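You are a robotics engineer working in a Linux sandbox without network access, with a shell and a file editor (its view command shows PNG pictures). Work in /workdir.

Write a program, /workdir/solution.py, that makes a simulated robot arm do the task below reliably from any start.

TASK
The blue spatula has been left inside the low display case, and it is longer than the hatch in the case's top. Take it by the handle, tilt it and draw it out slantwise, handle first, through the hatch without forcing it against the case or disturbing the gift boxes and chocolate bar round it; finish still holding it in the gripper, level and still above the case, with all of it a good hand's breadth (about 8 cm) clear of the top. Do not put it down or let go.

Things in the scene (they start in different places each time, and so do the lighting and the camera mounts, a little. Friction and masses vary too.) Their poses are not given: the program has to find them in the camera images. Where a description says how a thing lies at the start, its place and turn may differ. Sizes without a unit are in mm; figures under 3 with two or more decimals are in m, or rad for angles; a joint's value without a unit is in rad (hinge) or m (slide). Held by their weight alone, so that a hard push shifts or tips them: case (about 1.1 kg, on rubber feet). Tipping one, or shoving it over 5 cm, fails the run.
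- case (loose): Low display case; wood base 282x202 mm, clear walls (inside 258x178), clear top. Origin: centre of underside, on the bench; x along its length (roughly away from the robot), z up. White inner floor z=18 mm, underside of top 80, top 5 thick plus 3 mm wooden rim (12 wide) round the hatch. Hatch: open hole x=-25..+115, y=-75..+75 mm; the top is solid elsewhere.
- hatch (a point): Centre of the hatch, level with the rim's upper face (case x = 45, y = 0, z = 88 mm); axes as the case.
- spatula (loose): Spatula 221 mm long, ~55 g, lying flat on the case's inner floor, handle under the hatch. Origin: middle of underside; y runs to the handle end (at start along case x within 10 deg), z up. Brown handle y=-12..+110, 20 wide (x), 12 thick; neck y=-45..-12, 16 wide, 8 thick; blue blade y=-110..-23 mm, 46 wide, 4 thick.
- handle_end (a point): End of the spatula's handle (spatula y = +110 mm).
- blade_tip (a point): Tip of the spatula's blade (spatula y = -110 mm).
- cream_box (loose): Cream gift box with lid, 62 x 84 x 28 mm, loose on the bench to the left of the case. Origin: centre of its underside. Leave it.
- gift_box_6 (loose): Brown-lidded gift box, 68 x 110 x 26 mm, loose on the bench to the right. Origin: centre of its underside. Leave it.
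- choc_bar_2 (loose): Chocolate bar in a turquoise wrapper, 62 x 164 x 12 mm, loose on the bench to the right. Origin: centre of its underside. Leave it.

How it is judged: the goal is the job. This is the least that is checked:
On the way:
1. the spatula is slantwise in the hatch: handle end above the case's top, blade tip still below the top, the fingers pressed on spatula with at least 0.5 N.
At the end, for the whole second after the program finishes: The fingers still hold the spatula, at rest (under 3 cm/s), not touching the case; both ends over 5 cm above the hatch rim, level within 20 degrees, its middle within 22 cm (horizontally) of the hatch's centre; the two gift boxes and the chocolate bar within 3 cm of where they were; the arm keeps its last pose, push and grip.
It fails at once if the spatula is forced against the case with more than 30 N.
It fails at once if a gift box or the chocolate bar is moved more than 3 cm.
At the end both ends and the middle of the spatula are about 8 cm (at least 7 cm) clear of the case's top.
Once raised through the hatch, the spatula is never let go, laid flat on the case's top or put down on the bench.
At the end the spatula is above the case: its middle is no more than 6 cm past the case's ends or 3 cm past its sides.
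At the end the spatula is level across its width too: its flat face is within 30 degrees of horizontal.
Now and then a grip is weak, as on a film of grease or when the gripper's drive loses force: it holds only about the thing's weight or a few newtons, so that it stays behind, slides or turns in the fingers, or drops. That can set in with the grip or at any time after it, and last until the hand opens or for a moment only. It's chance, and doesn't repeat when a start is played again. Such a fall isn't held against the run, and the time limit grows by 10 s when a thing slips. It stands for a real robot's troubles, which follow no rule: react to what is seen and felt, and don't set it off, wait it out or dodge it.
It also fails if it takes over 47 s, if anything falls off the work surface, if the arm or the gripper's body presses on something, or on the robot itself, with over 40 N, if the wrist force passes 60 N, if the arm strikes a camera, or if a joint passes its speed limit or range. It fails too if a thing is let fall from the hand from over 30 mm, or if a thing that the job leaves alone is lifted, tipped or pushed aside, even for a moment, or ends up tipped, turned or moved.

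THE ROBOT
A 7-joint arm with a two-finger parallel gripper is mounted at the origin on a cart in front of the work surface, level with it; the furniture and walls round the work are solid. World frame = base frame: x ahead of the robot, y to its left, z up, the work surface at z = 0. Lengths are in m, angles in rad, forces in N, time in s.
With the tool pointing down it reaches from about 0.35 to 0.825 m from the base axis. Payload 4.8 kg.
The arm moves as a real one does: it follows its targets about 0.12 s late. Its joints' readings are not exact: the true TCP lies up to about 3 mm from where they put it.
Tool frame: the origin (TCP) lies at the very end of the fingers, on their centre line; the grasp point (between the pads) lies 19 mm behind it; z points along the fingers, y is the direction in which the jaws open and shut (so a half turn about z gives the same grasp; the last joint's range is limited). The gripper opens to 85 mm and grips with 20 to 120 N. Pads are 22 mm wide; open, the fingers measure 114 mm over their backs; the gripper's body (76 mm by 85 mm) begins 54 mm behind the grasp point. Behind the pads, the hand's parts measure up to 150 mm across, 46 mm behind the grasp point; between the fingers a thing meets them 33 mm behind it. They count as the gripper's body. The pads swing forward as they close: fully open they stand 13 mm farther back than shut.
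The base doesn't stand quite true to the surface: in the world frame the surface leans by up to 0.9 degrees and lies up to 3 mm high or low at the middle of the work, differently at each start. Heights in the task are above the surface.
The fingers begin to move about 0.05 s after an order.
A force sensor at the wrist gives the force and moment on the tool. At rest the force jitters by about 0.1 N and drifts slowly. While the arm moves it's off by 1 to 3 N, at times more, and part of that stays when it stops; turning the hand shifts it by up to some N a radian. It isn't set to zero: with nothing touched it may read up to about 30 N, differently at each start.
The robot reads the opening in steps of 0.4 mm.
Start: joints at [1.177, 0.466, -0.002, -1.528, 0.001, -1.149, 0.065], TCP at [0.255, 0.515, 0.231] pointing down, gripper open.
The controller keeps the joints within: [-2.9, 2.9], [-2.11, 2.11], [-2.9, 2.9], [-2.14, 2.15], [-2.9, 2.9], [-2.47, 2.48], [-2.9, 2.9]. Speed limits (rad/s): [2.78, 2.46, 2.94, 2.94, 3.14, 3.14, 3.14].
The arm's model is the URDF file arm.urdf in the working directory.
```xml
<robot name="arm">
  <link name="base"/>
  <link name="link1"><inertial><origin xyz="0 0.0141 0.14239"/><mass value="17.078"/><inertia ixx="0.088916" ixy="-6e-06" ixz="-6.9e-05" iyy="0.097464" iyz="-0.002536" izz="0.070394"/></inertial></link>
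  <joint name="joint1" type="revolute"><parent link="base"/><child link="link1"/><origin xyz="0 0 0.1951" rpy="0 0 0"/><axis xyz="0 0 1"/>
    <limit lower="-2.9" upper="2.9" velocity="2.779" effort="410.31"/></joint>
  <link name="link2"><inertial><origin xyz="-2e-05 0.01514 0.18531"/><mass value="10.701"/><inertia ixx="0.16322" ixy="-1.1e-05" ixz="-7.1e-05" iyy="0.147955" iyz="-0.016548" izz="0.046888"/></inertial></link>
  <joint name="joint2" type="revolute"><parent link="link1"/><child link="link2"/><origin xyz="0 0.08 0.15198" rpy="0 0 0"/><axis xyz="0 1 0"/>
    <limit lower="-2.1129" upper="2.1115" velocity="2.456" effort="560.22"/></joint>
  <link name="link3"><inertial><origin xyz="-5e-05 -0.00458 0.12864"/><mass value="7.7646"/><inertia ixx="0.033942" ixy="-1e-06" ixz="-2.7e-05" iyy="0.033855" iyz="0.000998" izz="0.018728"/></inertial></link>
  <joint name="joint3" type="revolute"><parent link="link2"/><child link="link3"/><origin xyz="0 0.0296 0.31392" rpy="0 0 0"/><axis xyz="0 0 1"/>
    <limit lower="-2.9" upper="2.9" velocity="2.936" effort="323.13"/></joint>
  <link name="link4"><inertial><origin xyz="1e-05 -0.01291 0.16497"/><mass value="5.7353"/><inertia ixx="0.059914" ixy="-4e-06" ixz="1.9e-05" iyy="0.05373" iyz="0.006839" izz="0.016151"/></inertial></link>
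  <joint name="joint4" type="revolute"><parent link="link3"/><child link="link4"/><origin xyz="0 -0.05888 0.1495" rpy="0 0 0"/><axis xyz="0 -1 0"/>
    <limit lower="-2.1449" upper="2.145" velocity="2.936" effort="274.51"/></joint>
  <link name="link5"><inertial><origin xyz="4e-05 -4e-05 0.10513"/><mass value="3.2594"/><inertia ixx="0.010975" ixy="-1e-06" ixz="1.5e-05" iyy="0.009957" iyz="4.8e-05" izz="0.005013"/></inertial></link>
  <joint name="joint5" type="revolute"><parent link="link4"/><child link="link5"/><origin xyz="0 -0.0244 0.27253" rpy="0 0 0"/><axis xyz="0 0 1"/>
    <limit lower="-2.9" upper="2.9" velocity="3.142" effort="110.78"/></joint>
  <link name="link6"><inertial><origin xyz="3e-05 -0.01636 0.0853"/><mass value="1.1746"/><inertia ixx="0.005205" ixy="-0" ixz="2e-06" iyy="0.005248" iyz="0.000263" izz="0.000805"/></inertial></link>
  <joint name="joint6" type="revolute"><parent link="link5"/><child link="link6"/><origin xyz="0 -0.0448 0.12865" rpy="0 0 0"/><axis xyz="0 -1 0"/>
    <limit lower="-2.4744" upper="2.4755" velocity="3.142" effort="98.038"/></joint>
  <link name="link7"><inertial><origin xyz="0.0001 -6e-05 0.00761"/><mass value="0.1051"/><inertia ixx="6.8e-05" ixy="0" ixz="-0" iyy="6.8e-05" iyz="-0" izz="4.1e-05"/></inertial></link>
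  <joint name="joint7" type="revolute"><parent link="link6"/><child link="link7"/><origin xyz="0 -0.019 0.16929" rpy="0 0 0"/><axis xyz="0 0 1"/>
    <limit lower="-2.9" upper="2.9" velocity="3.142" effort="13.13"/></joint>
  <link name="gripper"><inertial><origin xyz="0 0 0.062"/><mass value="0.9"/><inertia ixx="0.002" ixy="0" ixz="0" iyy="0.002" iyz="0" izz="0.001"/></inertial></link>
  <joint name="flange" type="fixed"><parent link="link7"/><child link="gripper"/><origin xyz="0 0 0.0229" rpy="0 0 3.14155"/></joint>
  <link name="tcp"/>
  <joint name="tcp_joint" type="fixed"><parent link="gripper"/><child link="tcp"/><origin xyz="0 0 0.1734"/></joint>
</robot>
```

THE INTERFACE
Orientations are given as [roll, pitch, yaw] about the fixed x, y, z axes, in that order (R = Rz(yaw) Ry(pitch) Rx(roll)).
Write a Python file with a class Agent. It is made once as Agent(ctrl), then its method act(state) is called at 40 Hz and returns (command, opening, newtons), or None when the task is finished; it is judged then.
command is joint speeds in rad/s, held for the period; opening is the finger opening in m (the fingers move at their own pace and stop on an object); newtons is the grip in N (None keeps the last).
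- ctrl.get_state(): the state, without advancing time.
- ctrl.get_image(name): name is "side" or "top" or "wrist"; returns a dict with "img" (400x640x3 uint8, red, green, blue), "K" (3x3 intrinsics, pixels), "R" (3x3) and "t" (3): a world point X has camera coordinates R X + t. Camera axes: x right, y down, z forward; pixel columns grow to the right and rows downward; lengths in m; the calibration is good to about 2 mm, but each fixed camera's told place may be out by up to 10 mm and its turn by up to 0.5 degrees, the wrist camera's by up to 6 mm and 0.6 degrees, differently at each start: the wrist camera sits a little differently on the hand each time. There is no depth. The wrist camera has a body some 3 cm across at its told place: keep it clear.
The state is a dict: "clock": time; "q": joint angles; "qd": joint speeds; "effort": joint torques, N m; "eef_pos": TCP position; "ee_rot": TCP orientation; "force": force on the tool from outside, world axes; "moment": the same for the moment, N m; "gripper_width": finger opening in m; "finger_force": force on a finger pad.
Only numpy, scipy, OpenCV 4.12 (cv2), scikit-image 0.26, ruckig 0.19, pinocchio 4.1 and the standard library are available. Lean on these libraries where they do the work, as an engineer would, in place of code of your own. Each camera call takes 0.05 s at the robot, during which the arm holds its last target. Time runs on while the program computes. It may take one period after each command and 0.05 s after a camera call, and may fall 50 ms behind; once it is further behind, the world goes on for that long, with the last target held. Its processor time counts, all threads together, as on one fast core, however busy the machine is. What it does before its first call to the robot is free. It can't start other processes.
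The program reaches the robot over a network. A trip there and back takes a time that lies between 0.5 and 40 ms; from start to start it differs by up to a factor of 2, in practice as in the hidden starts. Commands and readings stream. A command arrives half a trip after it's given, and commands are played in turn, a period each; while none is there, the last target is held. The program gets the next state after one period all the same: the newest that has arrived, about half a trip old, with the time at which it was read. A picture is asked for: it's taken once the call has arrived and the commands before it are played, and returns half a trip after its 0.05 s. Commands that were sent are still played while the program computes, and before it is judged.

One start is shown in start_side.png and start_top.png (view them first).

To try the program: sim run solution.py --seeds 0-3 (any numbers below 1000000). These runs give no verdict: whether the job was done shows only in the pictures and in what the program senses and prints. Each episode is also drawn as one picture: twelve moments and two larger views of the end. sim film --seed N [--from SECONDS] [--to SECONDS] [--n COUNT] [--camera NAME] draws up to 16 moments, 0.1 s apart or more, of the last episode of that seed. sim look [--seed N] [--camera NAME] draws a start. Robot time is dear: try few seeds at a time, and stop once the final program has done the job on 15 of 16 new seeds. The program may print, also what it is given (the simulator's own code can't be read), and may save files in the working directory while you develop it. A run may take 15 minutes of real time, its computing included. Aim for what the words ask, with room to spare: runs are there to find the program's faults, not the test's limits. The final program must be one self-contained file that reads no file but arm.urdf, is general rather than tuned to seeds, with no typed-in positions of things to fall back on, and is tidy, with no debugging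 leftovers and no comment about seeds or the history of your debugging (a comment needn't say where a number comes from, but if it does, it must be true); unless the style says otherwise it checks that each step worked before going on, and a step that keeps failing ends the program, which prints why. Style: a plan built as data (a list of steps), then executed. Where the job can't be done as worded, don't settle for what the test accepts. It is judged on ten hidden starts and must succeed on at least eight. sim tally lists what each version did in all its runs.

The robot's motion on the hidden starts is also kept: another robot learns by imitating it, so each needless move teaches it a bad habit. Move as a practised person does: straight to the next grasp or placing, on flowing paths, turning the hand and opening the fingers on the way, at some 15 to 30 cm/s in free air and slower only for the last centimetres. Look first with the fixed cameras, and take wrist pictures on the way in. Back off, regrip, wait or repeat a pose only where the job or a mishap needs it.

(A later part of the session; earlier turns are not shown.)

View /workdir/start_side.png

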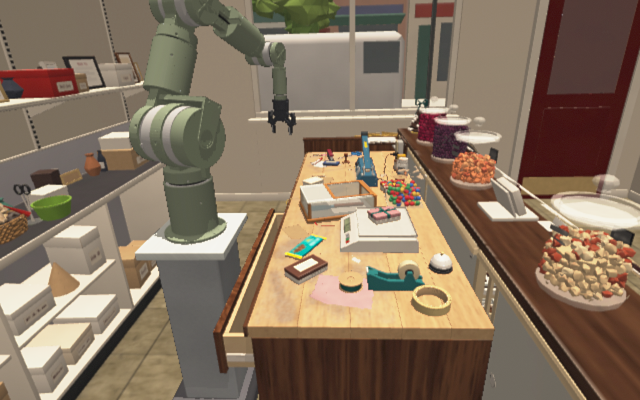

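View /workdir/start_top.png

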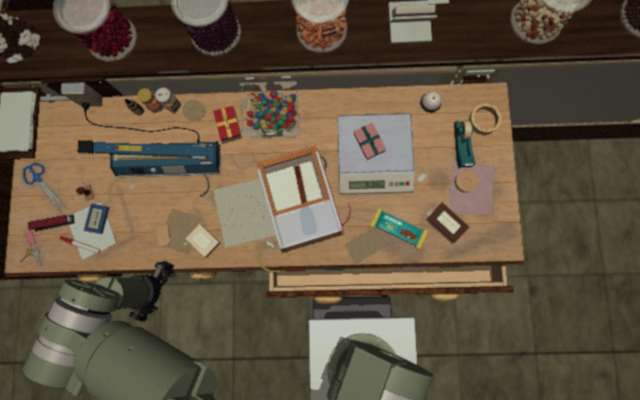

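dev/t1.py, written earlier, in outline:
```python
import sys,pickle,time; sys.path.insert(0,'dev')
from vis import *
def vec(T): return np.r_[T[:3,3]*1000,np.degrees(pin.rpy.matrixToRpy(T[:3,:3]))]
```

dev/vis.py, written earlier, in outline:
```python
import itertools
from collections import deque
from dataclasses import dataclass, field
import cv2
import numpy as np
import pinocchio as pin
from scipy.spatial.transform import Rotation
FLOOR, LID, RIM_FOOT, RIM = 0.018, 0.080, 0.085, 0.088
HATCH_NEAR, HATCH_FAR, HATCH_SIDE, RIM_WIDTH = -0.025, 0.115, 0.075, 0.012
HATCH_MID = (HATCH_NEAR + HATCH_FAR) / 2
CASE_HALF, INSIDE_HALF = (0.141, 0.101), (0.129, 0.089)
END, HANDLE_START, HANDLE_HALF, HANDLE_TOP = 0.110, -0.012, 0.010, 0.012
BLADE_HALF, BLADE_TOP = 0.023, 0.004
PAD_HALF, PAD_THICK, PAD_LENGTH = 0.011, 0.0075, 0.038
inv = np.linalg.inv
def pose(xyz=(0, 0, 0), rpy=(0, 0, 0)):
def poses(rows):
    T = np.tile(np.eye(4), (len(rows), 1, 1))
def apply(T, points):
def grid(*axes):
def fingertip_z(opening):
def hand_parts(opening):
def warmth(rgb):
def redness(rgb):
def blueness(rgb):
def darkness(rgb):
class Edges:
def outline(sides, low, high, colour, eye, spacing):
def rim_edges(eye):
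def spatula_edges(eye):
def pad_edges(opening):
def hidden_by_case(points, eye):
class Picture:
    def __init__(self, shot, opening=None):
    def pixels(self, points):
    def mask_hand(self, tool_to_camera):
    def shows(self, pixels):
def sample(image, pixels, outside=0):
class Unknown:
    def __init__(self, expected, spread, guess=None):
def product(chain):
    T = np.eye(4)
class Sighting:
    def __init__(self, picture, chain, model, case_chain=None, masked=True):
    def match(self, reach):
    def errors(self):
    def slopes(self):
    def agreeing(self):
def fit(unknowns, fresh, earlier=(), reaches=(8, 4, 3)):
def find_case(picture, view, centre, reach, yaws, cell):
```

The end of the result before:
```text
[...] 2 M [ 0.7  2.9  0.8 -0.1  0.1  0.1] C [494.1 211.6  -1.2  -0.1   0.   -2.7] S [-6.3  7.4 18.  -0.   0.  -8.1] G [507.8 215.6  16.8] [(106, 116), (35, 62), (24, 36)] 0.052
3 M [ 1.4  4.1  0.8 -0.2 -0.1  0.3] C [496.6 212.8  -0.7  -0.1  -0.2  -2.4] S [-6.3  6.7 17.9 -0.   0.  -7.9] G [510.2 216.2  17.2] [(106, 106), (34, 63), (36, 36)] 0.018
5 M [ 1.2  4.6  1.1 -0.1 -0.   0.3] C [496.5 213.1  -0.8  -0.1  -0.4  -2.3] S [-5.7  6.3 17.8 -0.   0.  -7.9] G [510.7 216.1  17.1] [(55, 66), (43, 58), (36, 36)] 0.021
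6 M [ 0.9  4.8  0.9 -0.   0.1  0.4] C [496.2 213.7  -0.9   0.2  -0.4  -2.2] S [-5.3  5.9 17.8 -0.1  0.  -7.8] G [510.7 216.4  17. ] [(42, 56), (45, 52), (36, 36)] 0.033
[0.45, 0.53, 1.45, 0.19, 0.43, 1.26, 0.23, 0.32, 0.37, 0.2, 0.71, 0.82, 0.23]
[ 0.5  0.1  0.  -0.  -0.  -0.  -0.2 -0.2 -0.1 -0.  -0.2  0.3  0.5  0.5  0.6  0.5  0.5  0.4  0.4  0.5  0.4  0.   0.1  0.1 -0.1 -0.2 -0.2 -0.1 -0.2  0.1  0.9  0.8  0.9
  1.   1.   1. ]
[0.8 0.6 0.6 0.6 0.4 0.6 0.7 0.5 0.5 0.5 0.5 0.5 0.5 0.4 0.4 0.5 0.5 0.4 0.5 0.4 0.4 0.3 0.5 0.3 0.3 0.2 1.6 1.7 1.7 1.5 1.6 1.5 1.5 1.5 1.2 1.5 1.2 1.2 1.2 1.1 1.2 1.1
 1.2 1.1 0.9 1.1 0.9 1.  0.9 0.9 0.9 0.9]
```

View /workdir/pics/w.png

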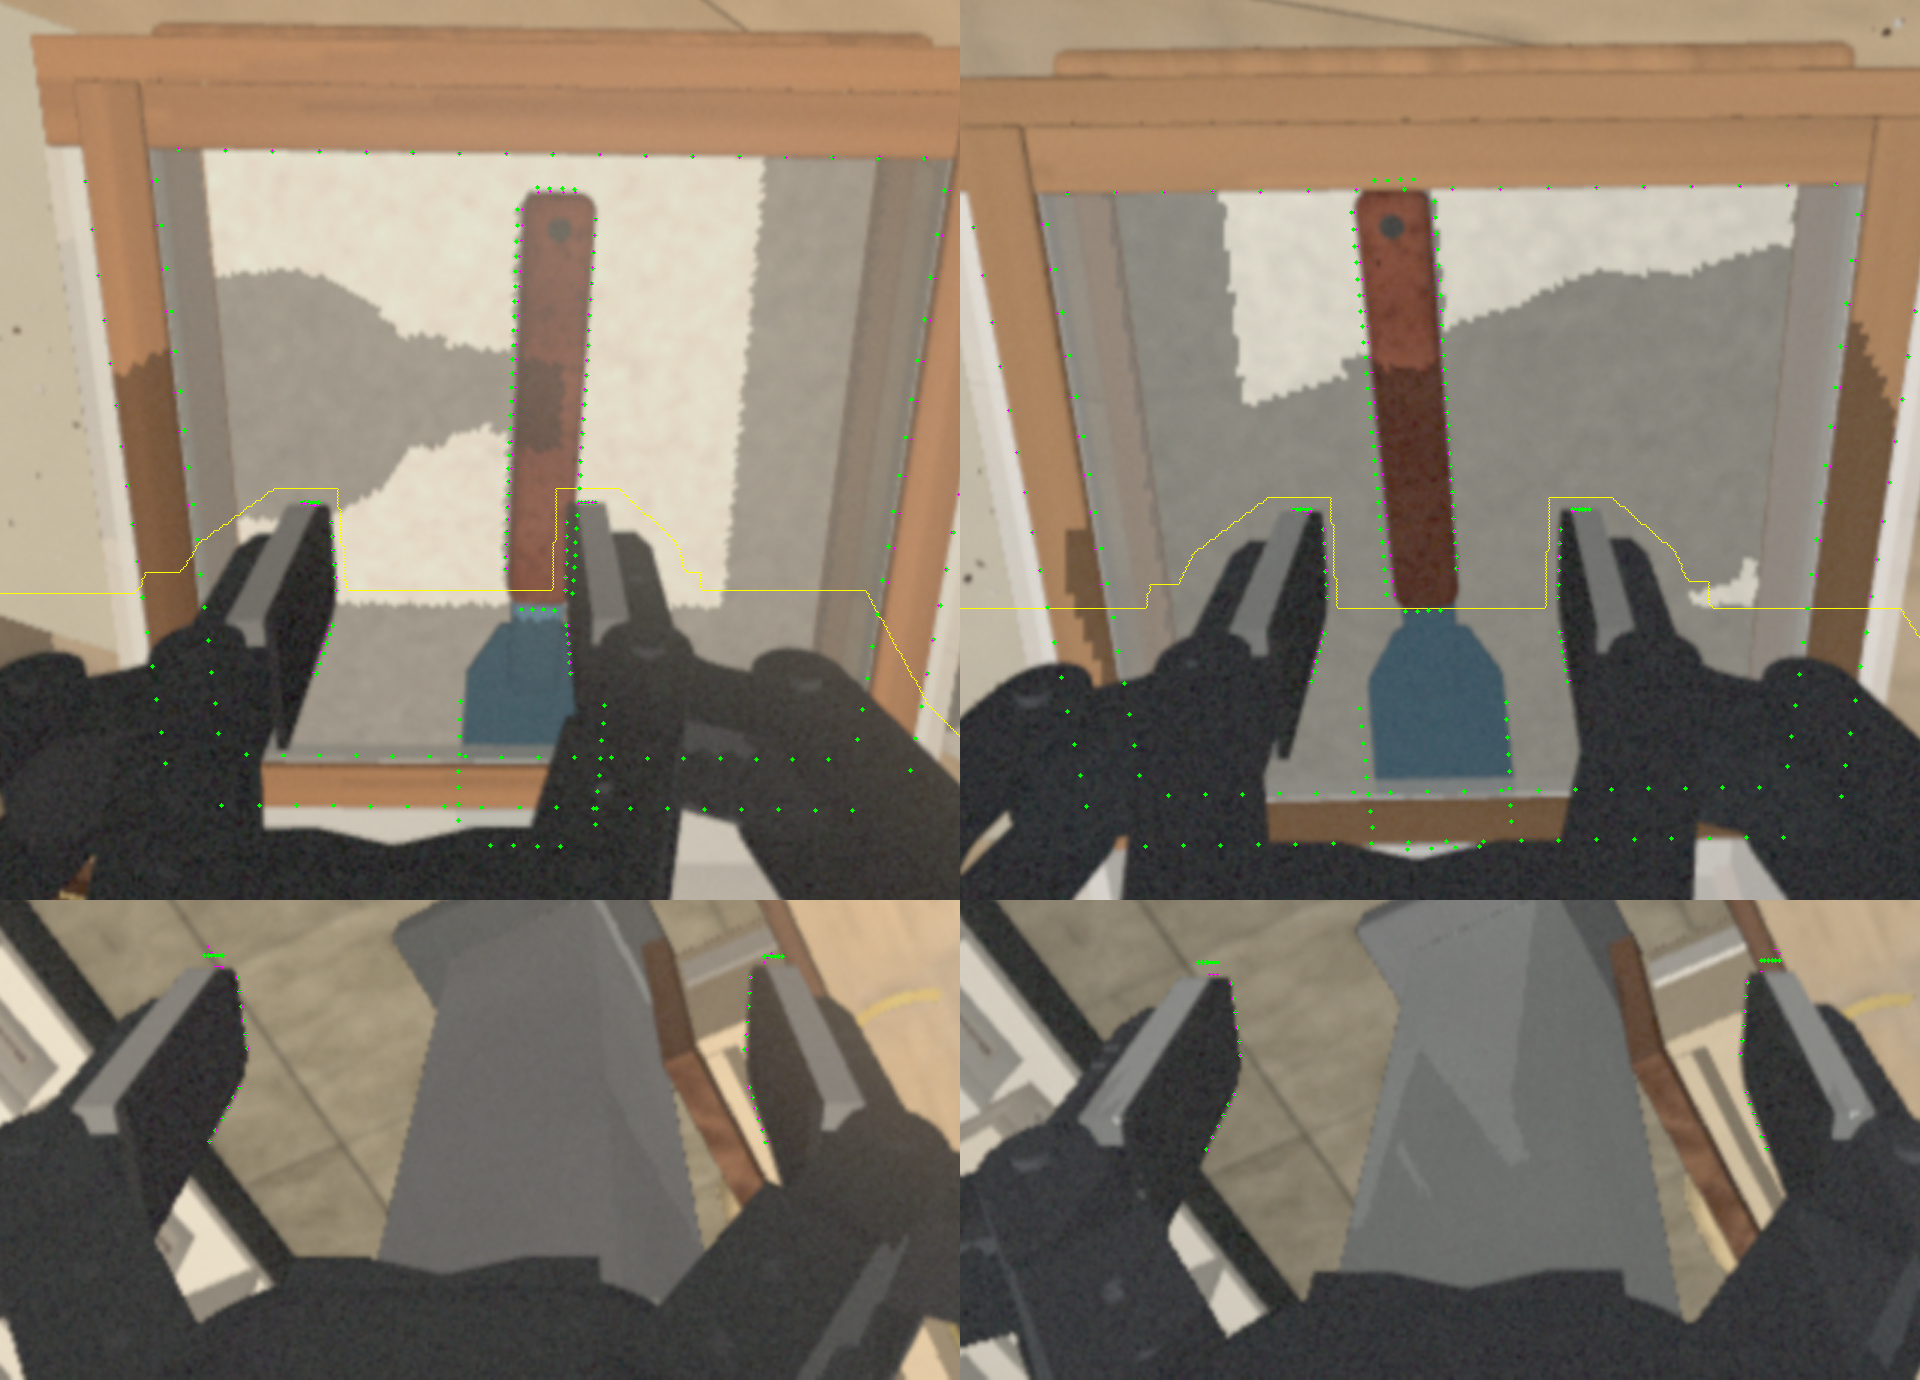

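```bash
cd /workdir; cat > dev/t2.py <<'E'
from t1 import *
import vis
crops=[]
for k in range(8):
    d=pickle.load(open(f'data/cap{k}.pkl','rb'));p0=Picture(d['wrist'],.0854); told=p0.view@pose(d['st']['eef_pos'],d['st']['ee_rot'])
    M=Unknown(np.eye(4),[.003]*3+[.005]*3)
    def mod(e):
        E=pad_edges(.0854)[0];m=E.outward[:,0]==0
        return [Edges(E.points[m],E.along[m],E.outward[m],darkness)]
    s0=Sighting(p0,[M,told],mod,masked=False)
    fit([M],[s0],reaches=(14,8,4,3,3));print('M',vec(M.T),s0.agreeing(),s0.errors())
    print('   cam in tool',(inv(M.T@told)[:3,3]-inv(told)[:3,3])*1000)
    if k<3:
        s0.model=lambda e:pad_edges(.0854)
        im=draw(p0,[s0],8);crops.append(np.hstack([im[255*8:320*8,175*8:240*8],im[255*8:320*8,375*8:440*8]]))
P,L=pickle.load(open(f'data/hov2.pkl','rb'))
p=Picture([p for p in P if p['name']=='wrist'][4]);im=draw(p,[],8);c2=np.hstack([im[245*8:375*8,220*8:285*8],im[245*8:375*8,335*8:400*8]])
cv2.imwrite('pics/w.png',np.hstack([np.vstack(crops[:2]),c2]))
E
OMP_NUM_THREADS=1 python3 dev/t2.py
```

View /workdir/pics/w.png

```text
M [ 0.7  2.7  0.8 -0.1  0.1  0.1] 24 [ 0.2  0.3  0.1  0.1  0.   0.1  0.1 -0.4 -0.2 -0.1 -0.2 -0.3 -0.1 -0.1 -0.2 -0.1  0.1 -0.2  0.1  0.1  0.   0.4 -0.  -0. ]
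   cam in tool [ 2.8 -0.7  0.1]
M [ 0.3 -0.9 -3.9 -0.  -0.  -0.1] 23 [-0.  -0.  -0.2 -0.1 -0.1 -0.1  0.5  0.3 -0.   0.1  0.2  0.1  0.4 -0.2  0.6  0.3 -0.1  0.4 -0.1 -0.1 -0.2  0.1 -0.1 -2.2]
   cam in tool [-2.1 -0.3  3.4]
M [-3.8  1.6 -1.4 -0.  -0.1  0. ] 24 [-0.1 -0.1 -0.1  0.2  0.   0.5 -0.3 -0.4 -0.4 -0.1  0.4  0.6  0.3  0.  -0.4  0.5  0.1 -0.3  0.1  0.1 -0.1  0.2 -0.  -0.3]
   cam in tool [1.1 3.8 1.9]
M [ 1.8  2.3 -2.1 -0.1 -0.  -0.2] 24 [-0.2 -0.1 -0.1 -0.1 -0.  -0.2  0.   0.1  0.1  0.1  0.4  0.5  0.4  0.5  0.1  0.2 -0.   0.1 -0.2 -0.2 -0.2 -0.1 -0.  -0.4]
   cam in tool [ 1.5 -1.8  2.7]
M [ 0.2 -3.   2.6  0.1 -0.  -0.1] 24 [-0.3 -0.8 -0.3 -0.4 -0.2  0.   0.1  0.1  0.   0.3  0.4  0.3  0.2  0.3 -0.1  0.3 -0.  -0.2 -0.2 -0.2  0.1 -0.  -0.1 -0.2]
   cam in tool [-2.1 -0.2 -3.4]
M [ 1.3 -5.5 -0.3  0.1  0.   0.1] 24 [ 0.3 -0.1 -0.1 -0.2 -0.   0.3 -0.  -0.1 -0.  -0.   0.   0.1 -0.3  0.  -0.4  0.2 -0.3  0.2  0.1  0.   0.4  0.1 -0.1  0.2]
   cam in tool [-5.3 -1.3 -1.5]
M [ 1.8  0.1 -5.4 -0.  -0.  -0.2] 24 [-0.  -0.2 -0.1  0.4 -0.2 -0.1 -0.  -0.1  0.3  0.3  0.3  0.3  0.5  0.2 -0.1  0.5 -0.   0.7  0.  -0.2 -0.1 -0.2 -0.3  0.1]
   cam in tool [-1.6 -1.8  5.1]
M [-1.5 -0.4 -2.5 -0.  -0.  -0. ] 23 [-0.2 -0.1 -0.1 -0.1  0.2  0.4  0.1  0.2  0.2  0.2 -0.1 -0.5  0.5 -0.   0.1  0.   0.2 -0.2 -0.2  0.1 -0.1  0.2  0.  -2.4]
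   cam in tool [-1.1  1.5  2.3]
```

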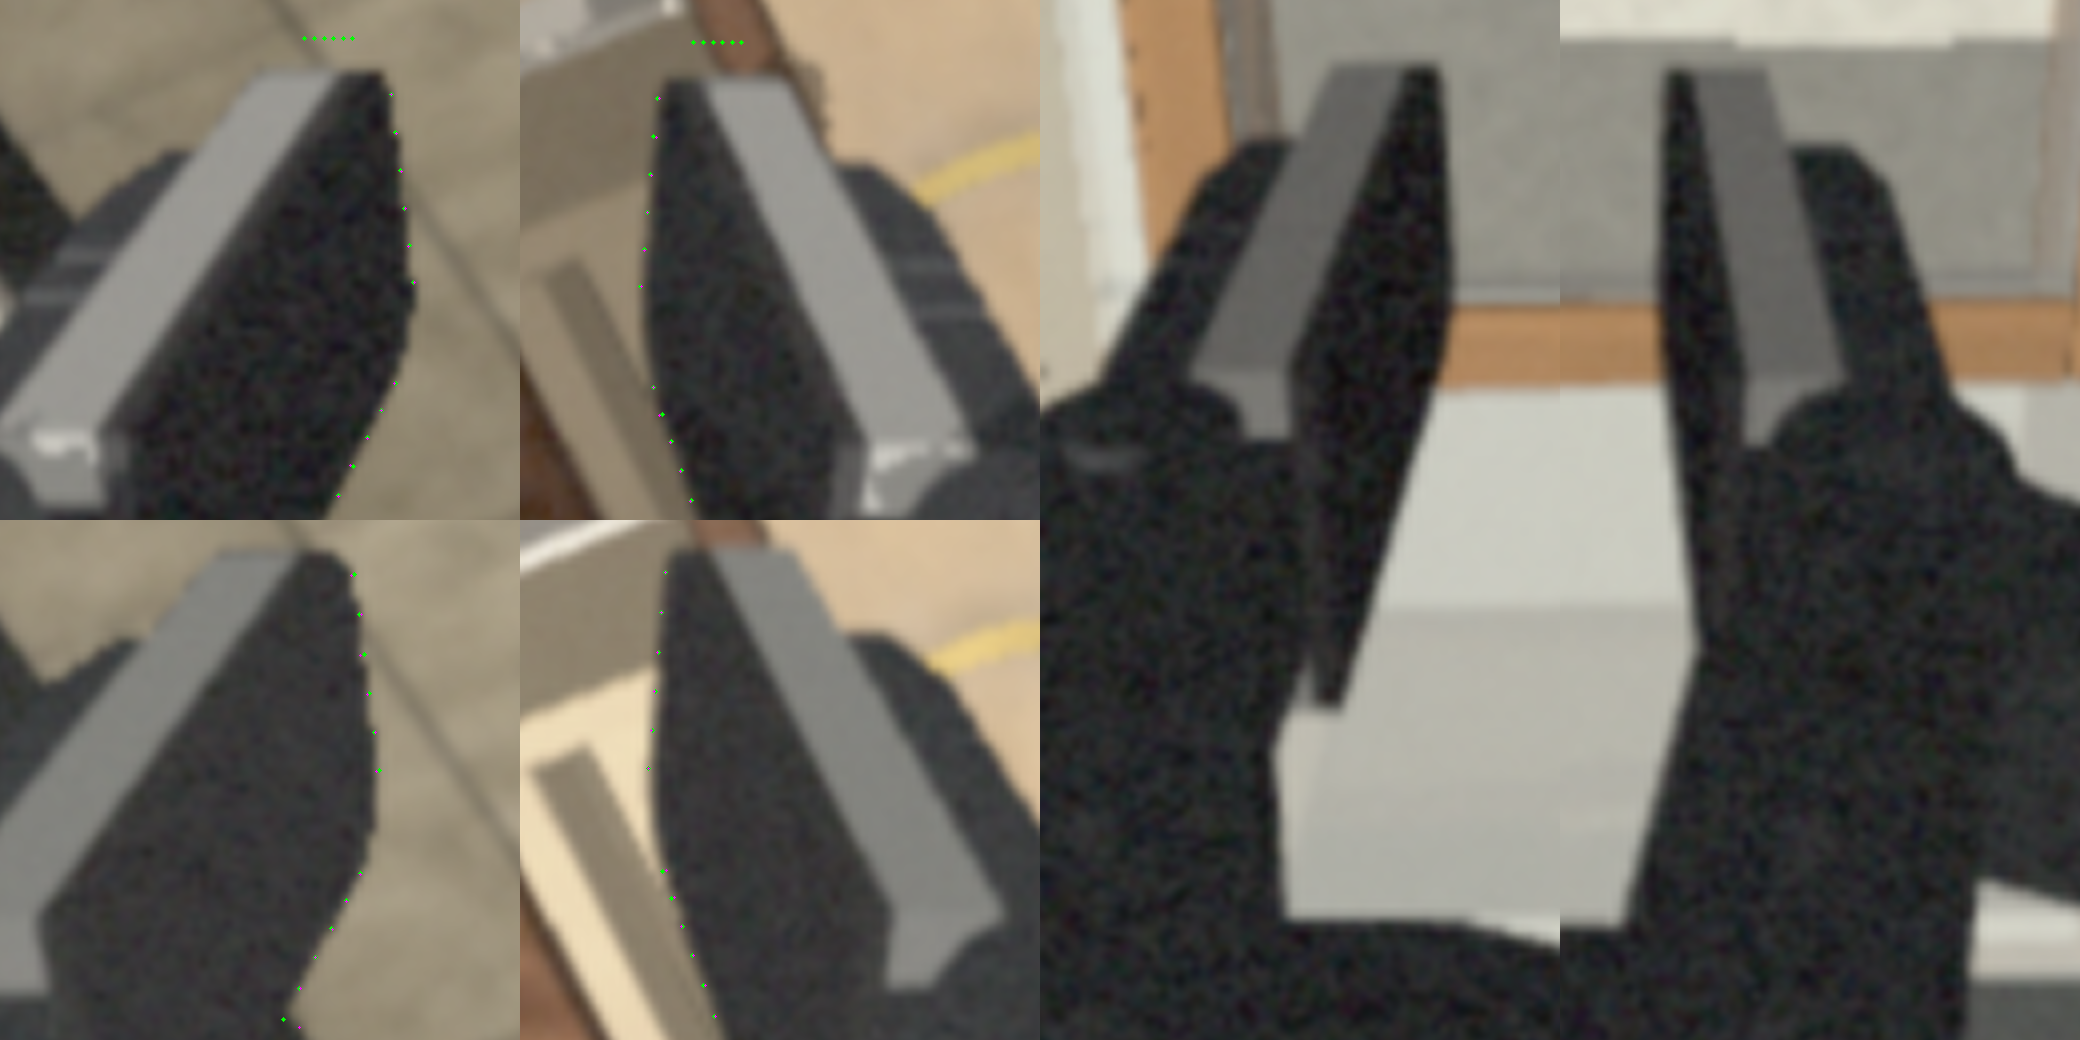

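```bash
cd /workdir; cat > dev/t3.py <<'E'
from t1 import *
np.set_printoptions(precision=2,suppress=True,linewidth=170)
Cs={0:(528,200,-2,32.4,-9.6,-.5,-1.6,(-3.7,2,-1.5)),1:(535,239.5,2,9.8,-2.3,12.8,2.3,(3,3.5,-2.3)),2:(496.5,213,-.8,-2.3,-5.7,6.3,-7.9,(1.2,4.4,1))}
for k,(x,y,z,a,sx,sy,sa,m) in Cs.items():
    P,L=pickle.load(open(f'data/hov{k}.pkl','rb'));W=[p for p in P if p['name']=='wrist']
    C=pose(np.array([x,y,z])/1e3,(0,0,np.radians(a)));S=C@pose((sx/1e3,sy/1e3,FLOOR),(0,0,np.radians(sa)));M=pose(np.array(m)/1e3)
    for i in (2,4,6):
        p=Picture(W[i])
        for n,T,pts in (('handle',S,grid(np.linspace(.02,.09,30),np.linspace(-.005,.005,4),[.012])),('rim',C,grid(np.linspace(.04,.11,30),[-.082,-.08,.08,.082],[.088])),('table',C,grid(np.linspace(.16,.19,30),[-.04,-.02,0,.02],[0])),('floor',C,grid(np.linspace(.04,.08,30),[-.045,.05],[.018]))):
            c=sample(p.rgb,p.pixels(apply(M@p.view@T,pts))[None])[0]
            print(k,i,n.ljust(7),np.median(c,0).round(),'red',np.percentile(redness(c),[5,50,95]),'hue',np.percentile((c[:,0]-c[:,1])/(c[:,0]-c[:,2]+1),[5,50,95]))
E
python3 dev/t3.py
```

```text
0 2 handle  [107.  72.  58.] red [0.17 0.18 0.2 ] hue [0.66 0.69 0.71]
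0 2 rim     [150.  95.  60.] red [0.19 0.22 0.23] hue [0.59 0.6  0.61]
0 2 table   [160. 123.  83.] red [0.12 0.13 0.13] hue [0.46 0.48 0.49]
0 2 floor   [219. 211. 180.] red [0.01 0.02 0.04] hue [0.12 0.21 0.35]
0 4 handle  [96. 62. 49.] red [0.18 0.21 0.23] hue [0.68 0.7  0.73]
0 4 rim     [135.  86.  53.] red [0.19 0.22 0.22] hue [0.58 0.6  0.61]
0 4 table   [151. 116.  78.] red [0.12 0.13 0.13] hue [0.46 0.47 0.48]
0 4 floor   [207. 196. 168.] red [0.01 0.03 0.04] hue [0.15 0.27 0.37]
0 6 handle  [93. 55. 43.] red [0.14 0.2  0.27] hue [0.61 0.71 0.75]
0 6 rim     [135.  84.  50.] red [0.22 0.23 0.24] hue [0.58 0.6  0.61]
0 6 table   [153. 117.  79.] red [0.12 0.13 0.13] hue [0.46 0.47 0.48]
0 6 floor   [210. 197. 169.] red [0.01 0.03 0.04] hue [0.15 0.32 0.38]
1 2 handle  [70. 32. 21.] red [0.2  0.35 0.39] hue [0.69 0.76 0.8 ]
1 2 rim     [111.  71.  42.] red [0.2  0.21 0.21] hue [0.55 0.56 0.57]
1 2 table   [118.  94.  67.] red [0.   0.1  0.21] hue [0.   0.44 0.56]
1 2 floor   [160. 154. 137.] red [0.02 0.02 0.02] hue [0.21 0.24 0.27]
1 4 handle  [42. 20. 14.] red [0.3  0.34 0.38] hue [0.7  0.77 0.81]
1 4 rim     [127.  82.  48.] red [0.19 0.2  0.21] hue [0.54 0.56 0.58]
1 4 table   [143. 116.  83.] red [0.04 0.1  0.11] hue [0.4  0.44 0.46]
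1 4 floor   [112. 108.  96.] red [0.01 0.02 0.02] hue [0.18 0.23 0.29]
1 6 handle  [44. 22. 15.] red [0.28 0.33 0.38] hue [0.7  0.77 0.81]
1 6 rim     [131.  85.  50.] red [0.19 0.2  0.21] hue [0.55 0.56 0.57]
1 6 table   [148. 120.  86.] red [0.06 0.1  0.11] hue [0.42 0.44 0.45]
1 6 floor   [92. 90. 80.] red [0.01 0.02 0.02] hue [0.17 0.23 0.27]
2 2 handle  [76. 32. 20.] red [0.35 0.38 0.41] hue [0.74 0.77 0.81]
2 2 rim     [131.  84.  46.] red [0.2  0.21 0.21] hue [0.54 0.54 0.55]
2 2 table   [130.  95.  65.] red [0.   0.11 0.21] hue [0.   0.46 0.55]
2 2 floor   [145. 142. 126.] red [-0.01  0.01  0.01] hue [-0.12  0.15  0.19]
2 4 handle  [81. 35. 22.] red [0.34 0.37 0.4 ] hue [0.75 0.77 0.81]
2 4 rim     [142.  92.  51.] red [0.2  0.21 0.21] hue [0.53 0.55 0.55]
2 4 table   [140. 111.  79.] red [0.09 0.11 0.11] hue [0.44 0.45 0.46]
2 4 floor   [154. 151. 134.] red [-0.01  0.01  0.01] hue [-0.15  0.13  0.18]
2 6 handle  [83. 36. 22.] red [0.34 0.37 0.41] hue [0.75 0.77 0.8 ]
2 6 rim     [147.  95.  53.] red [0.19 0.2  0.21] hue [0.52 0.54 0.56]
2 6 table   [145. 115.  81.] red [0.08 0.11 0.11] hue [0.44 0.45 0.47]
2 6 floor   [111. 108.  96.] red [-0.    0.01  0.01] hue [-0.01  0.14  0.19]
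```

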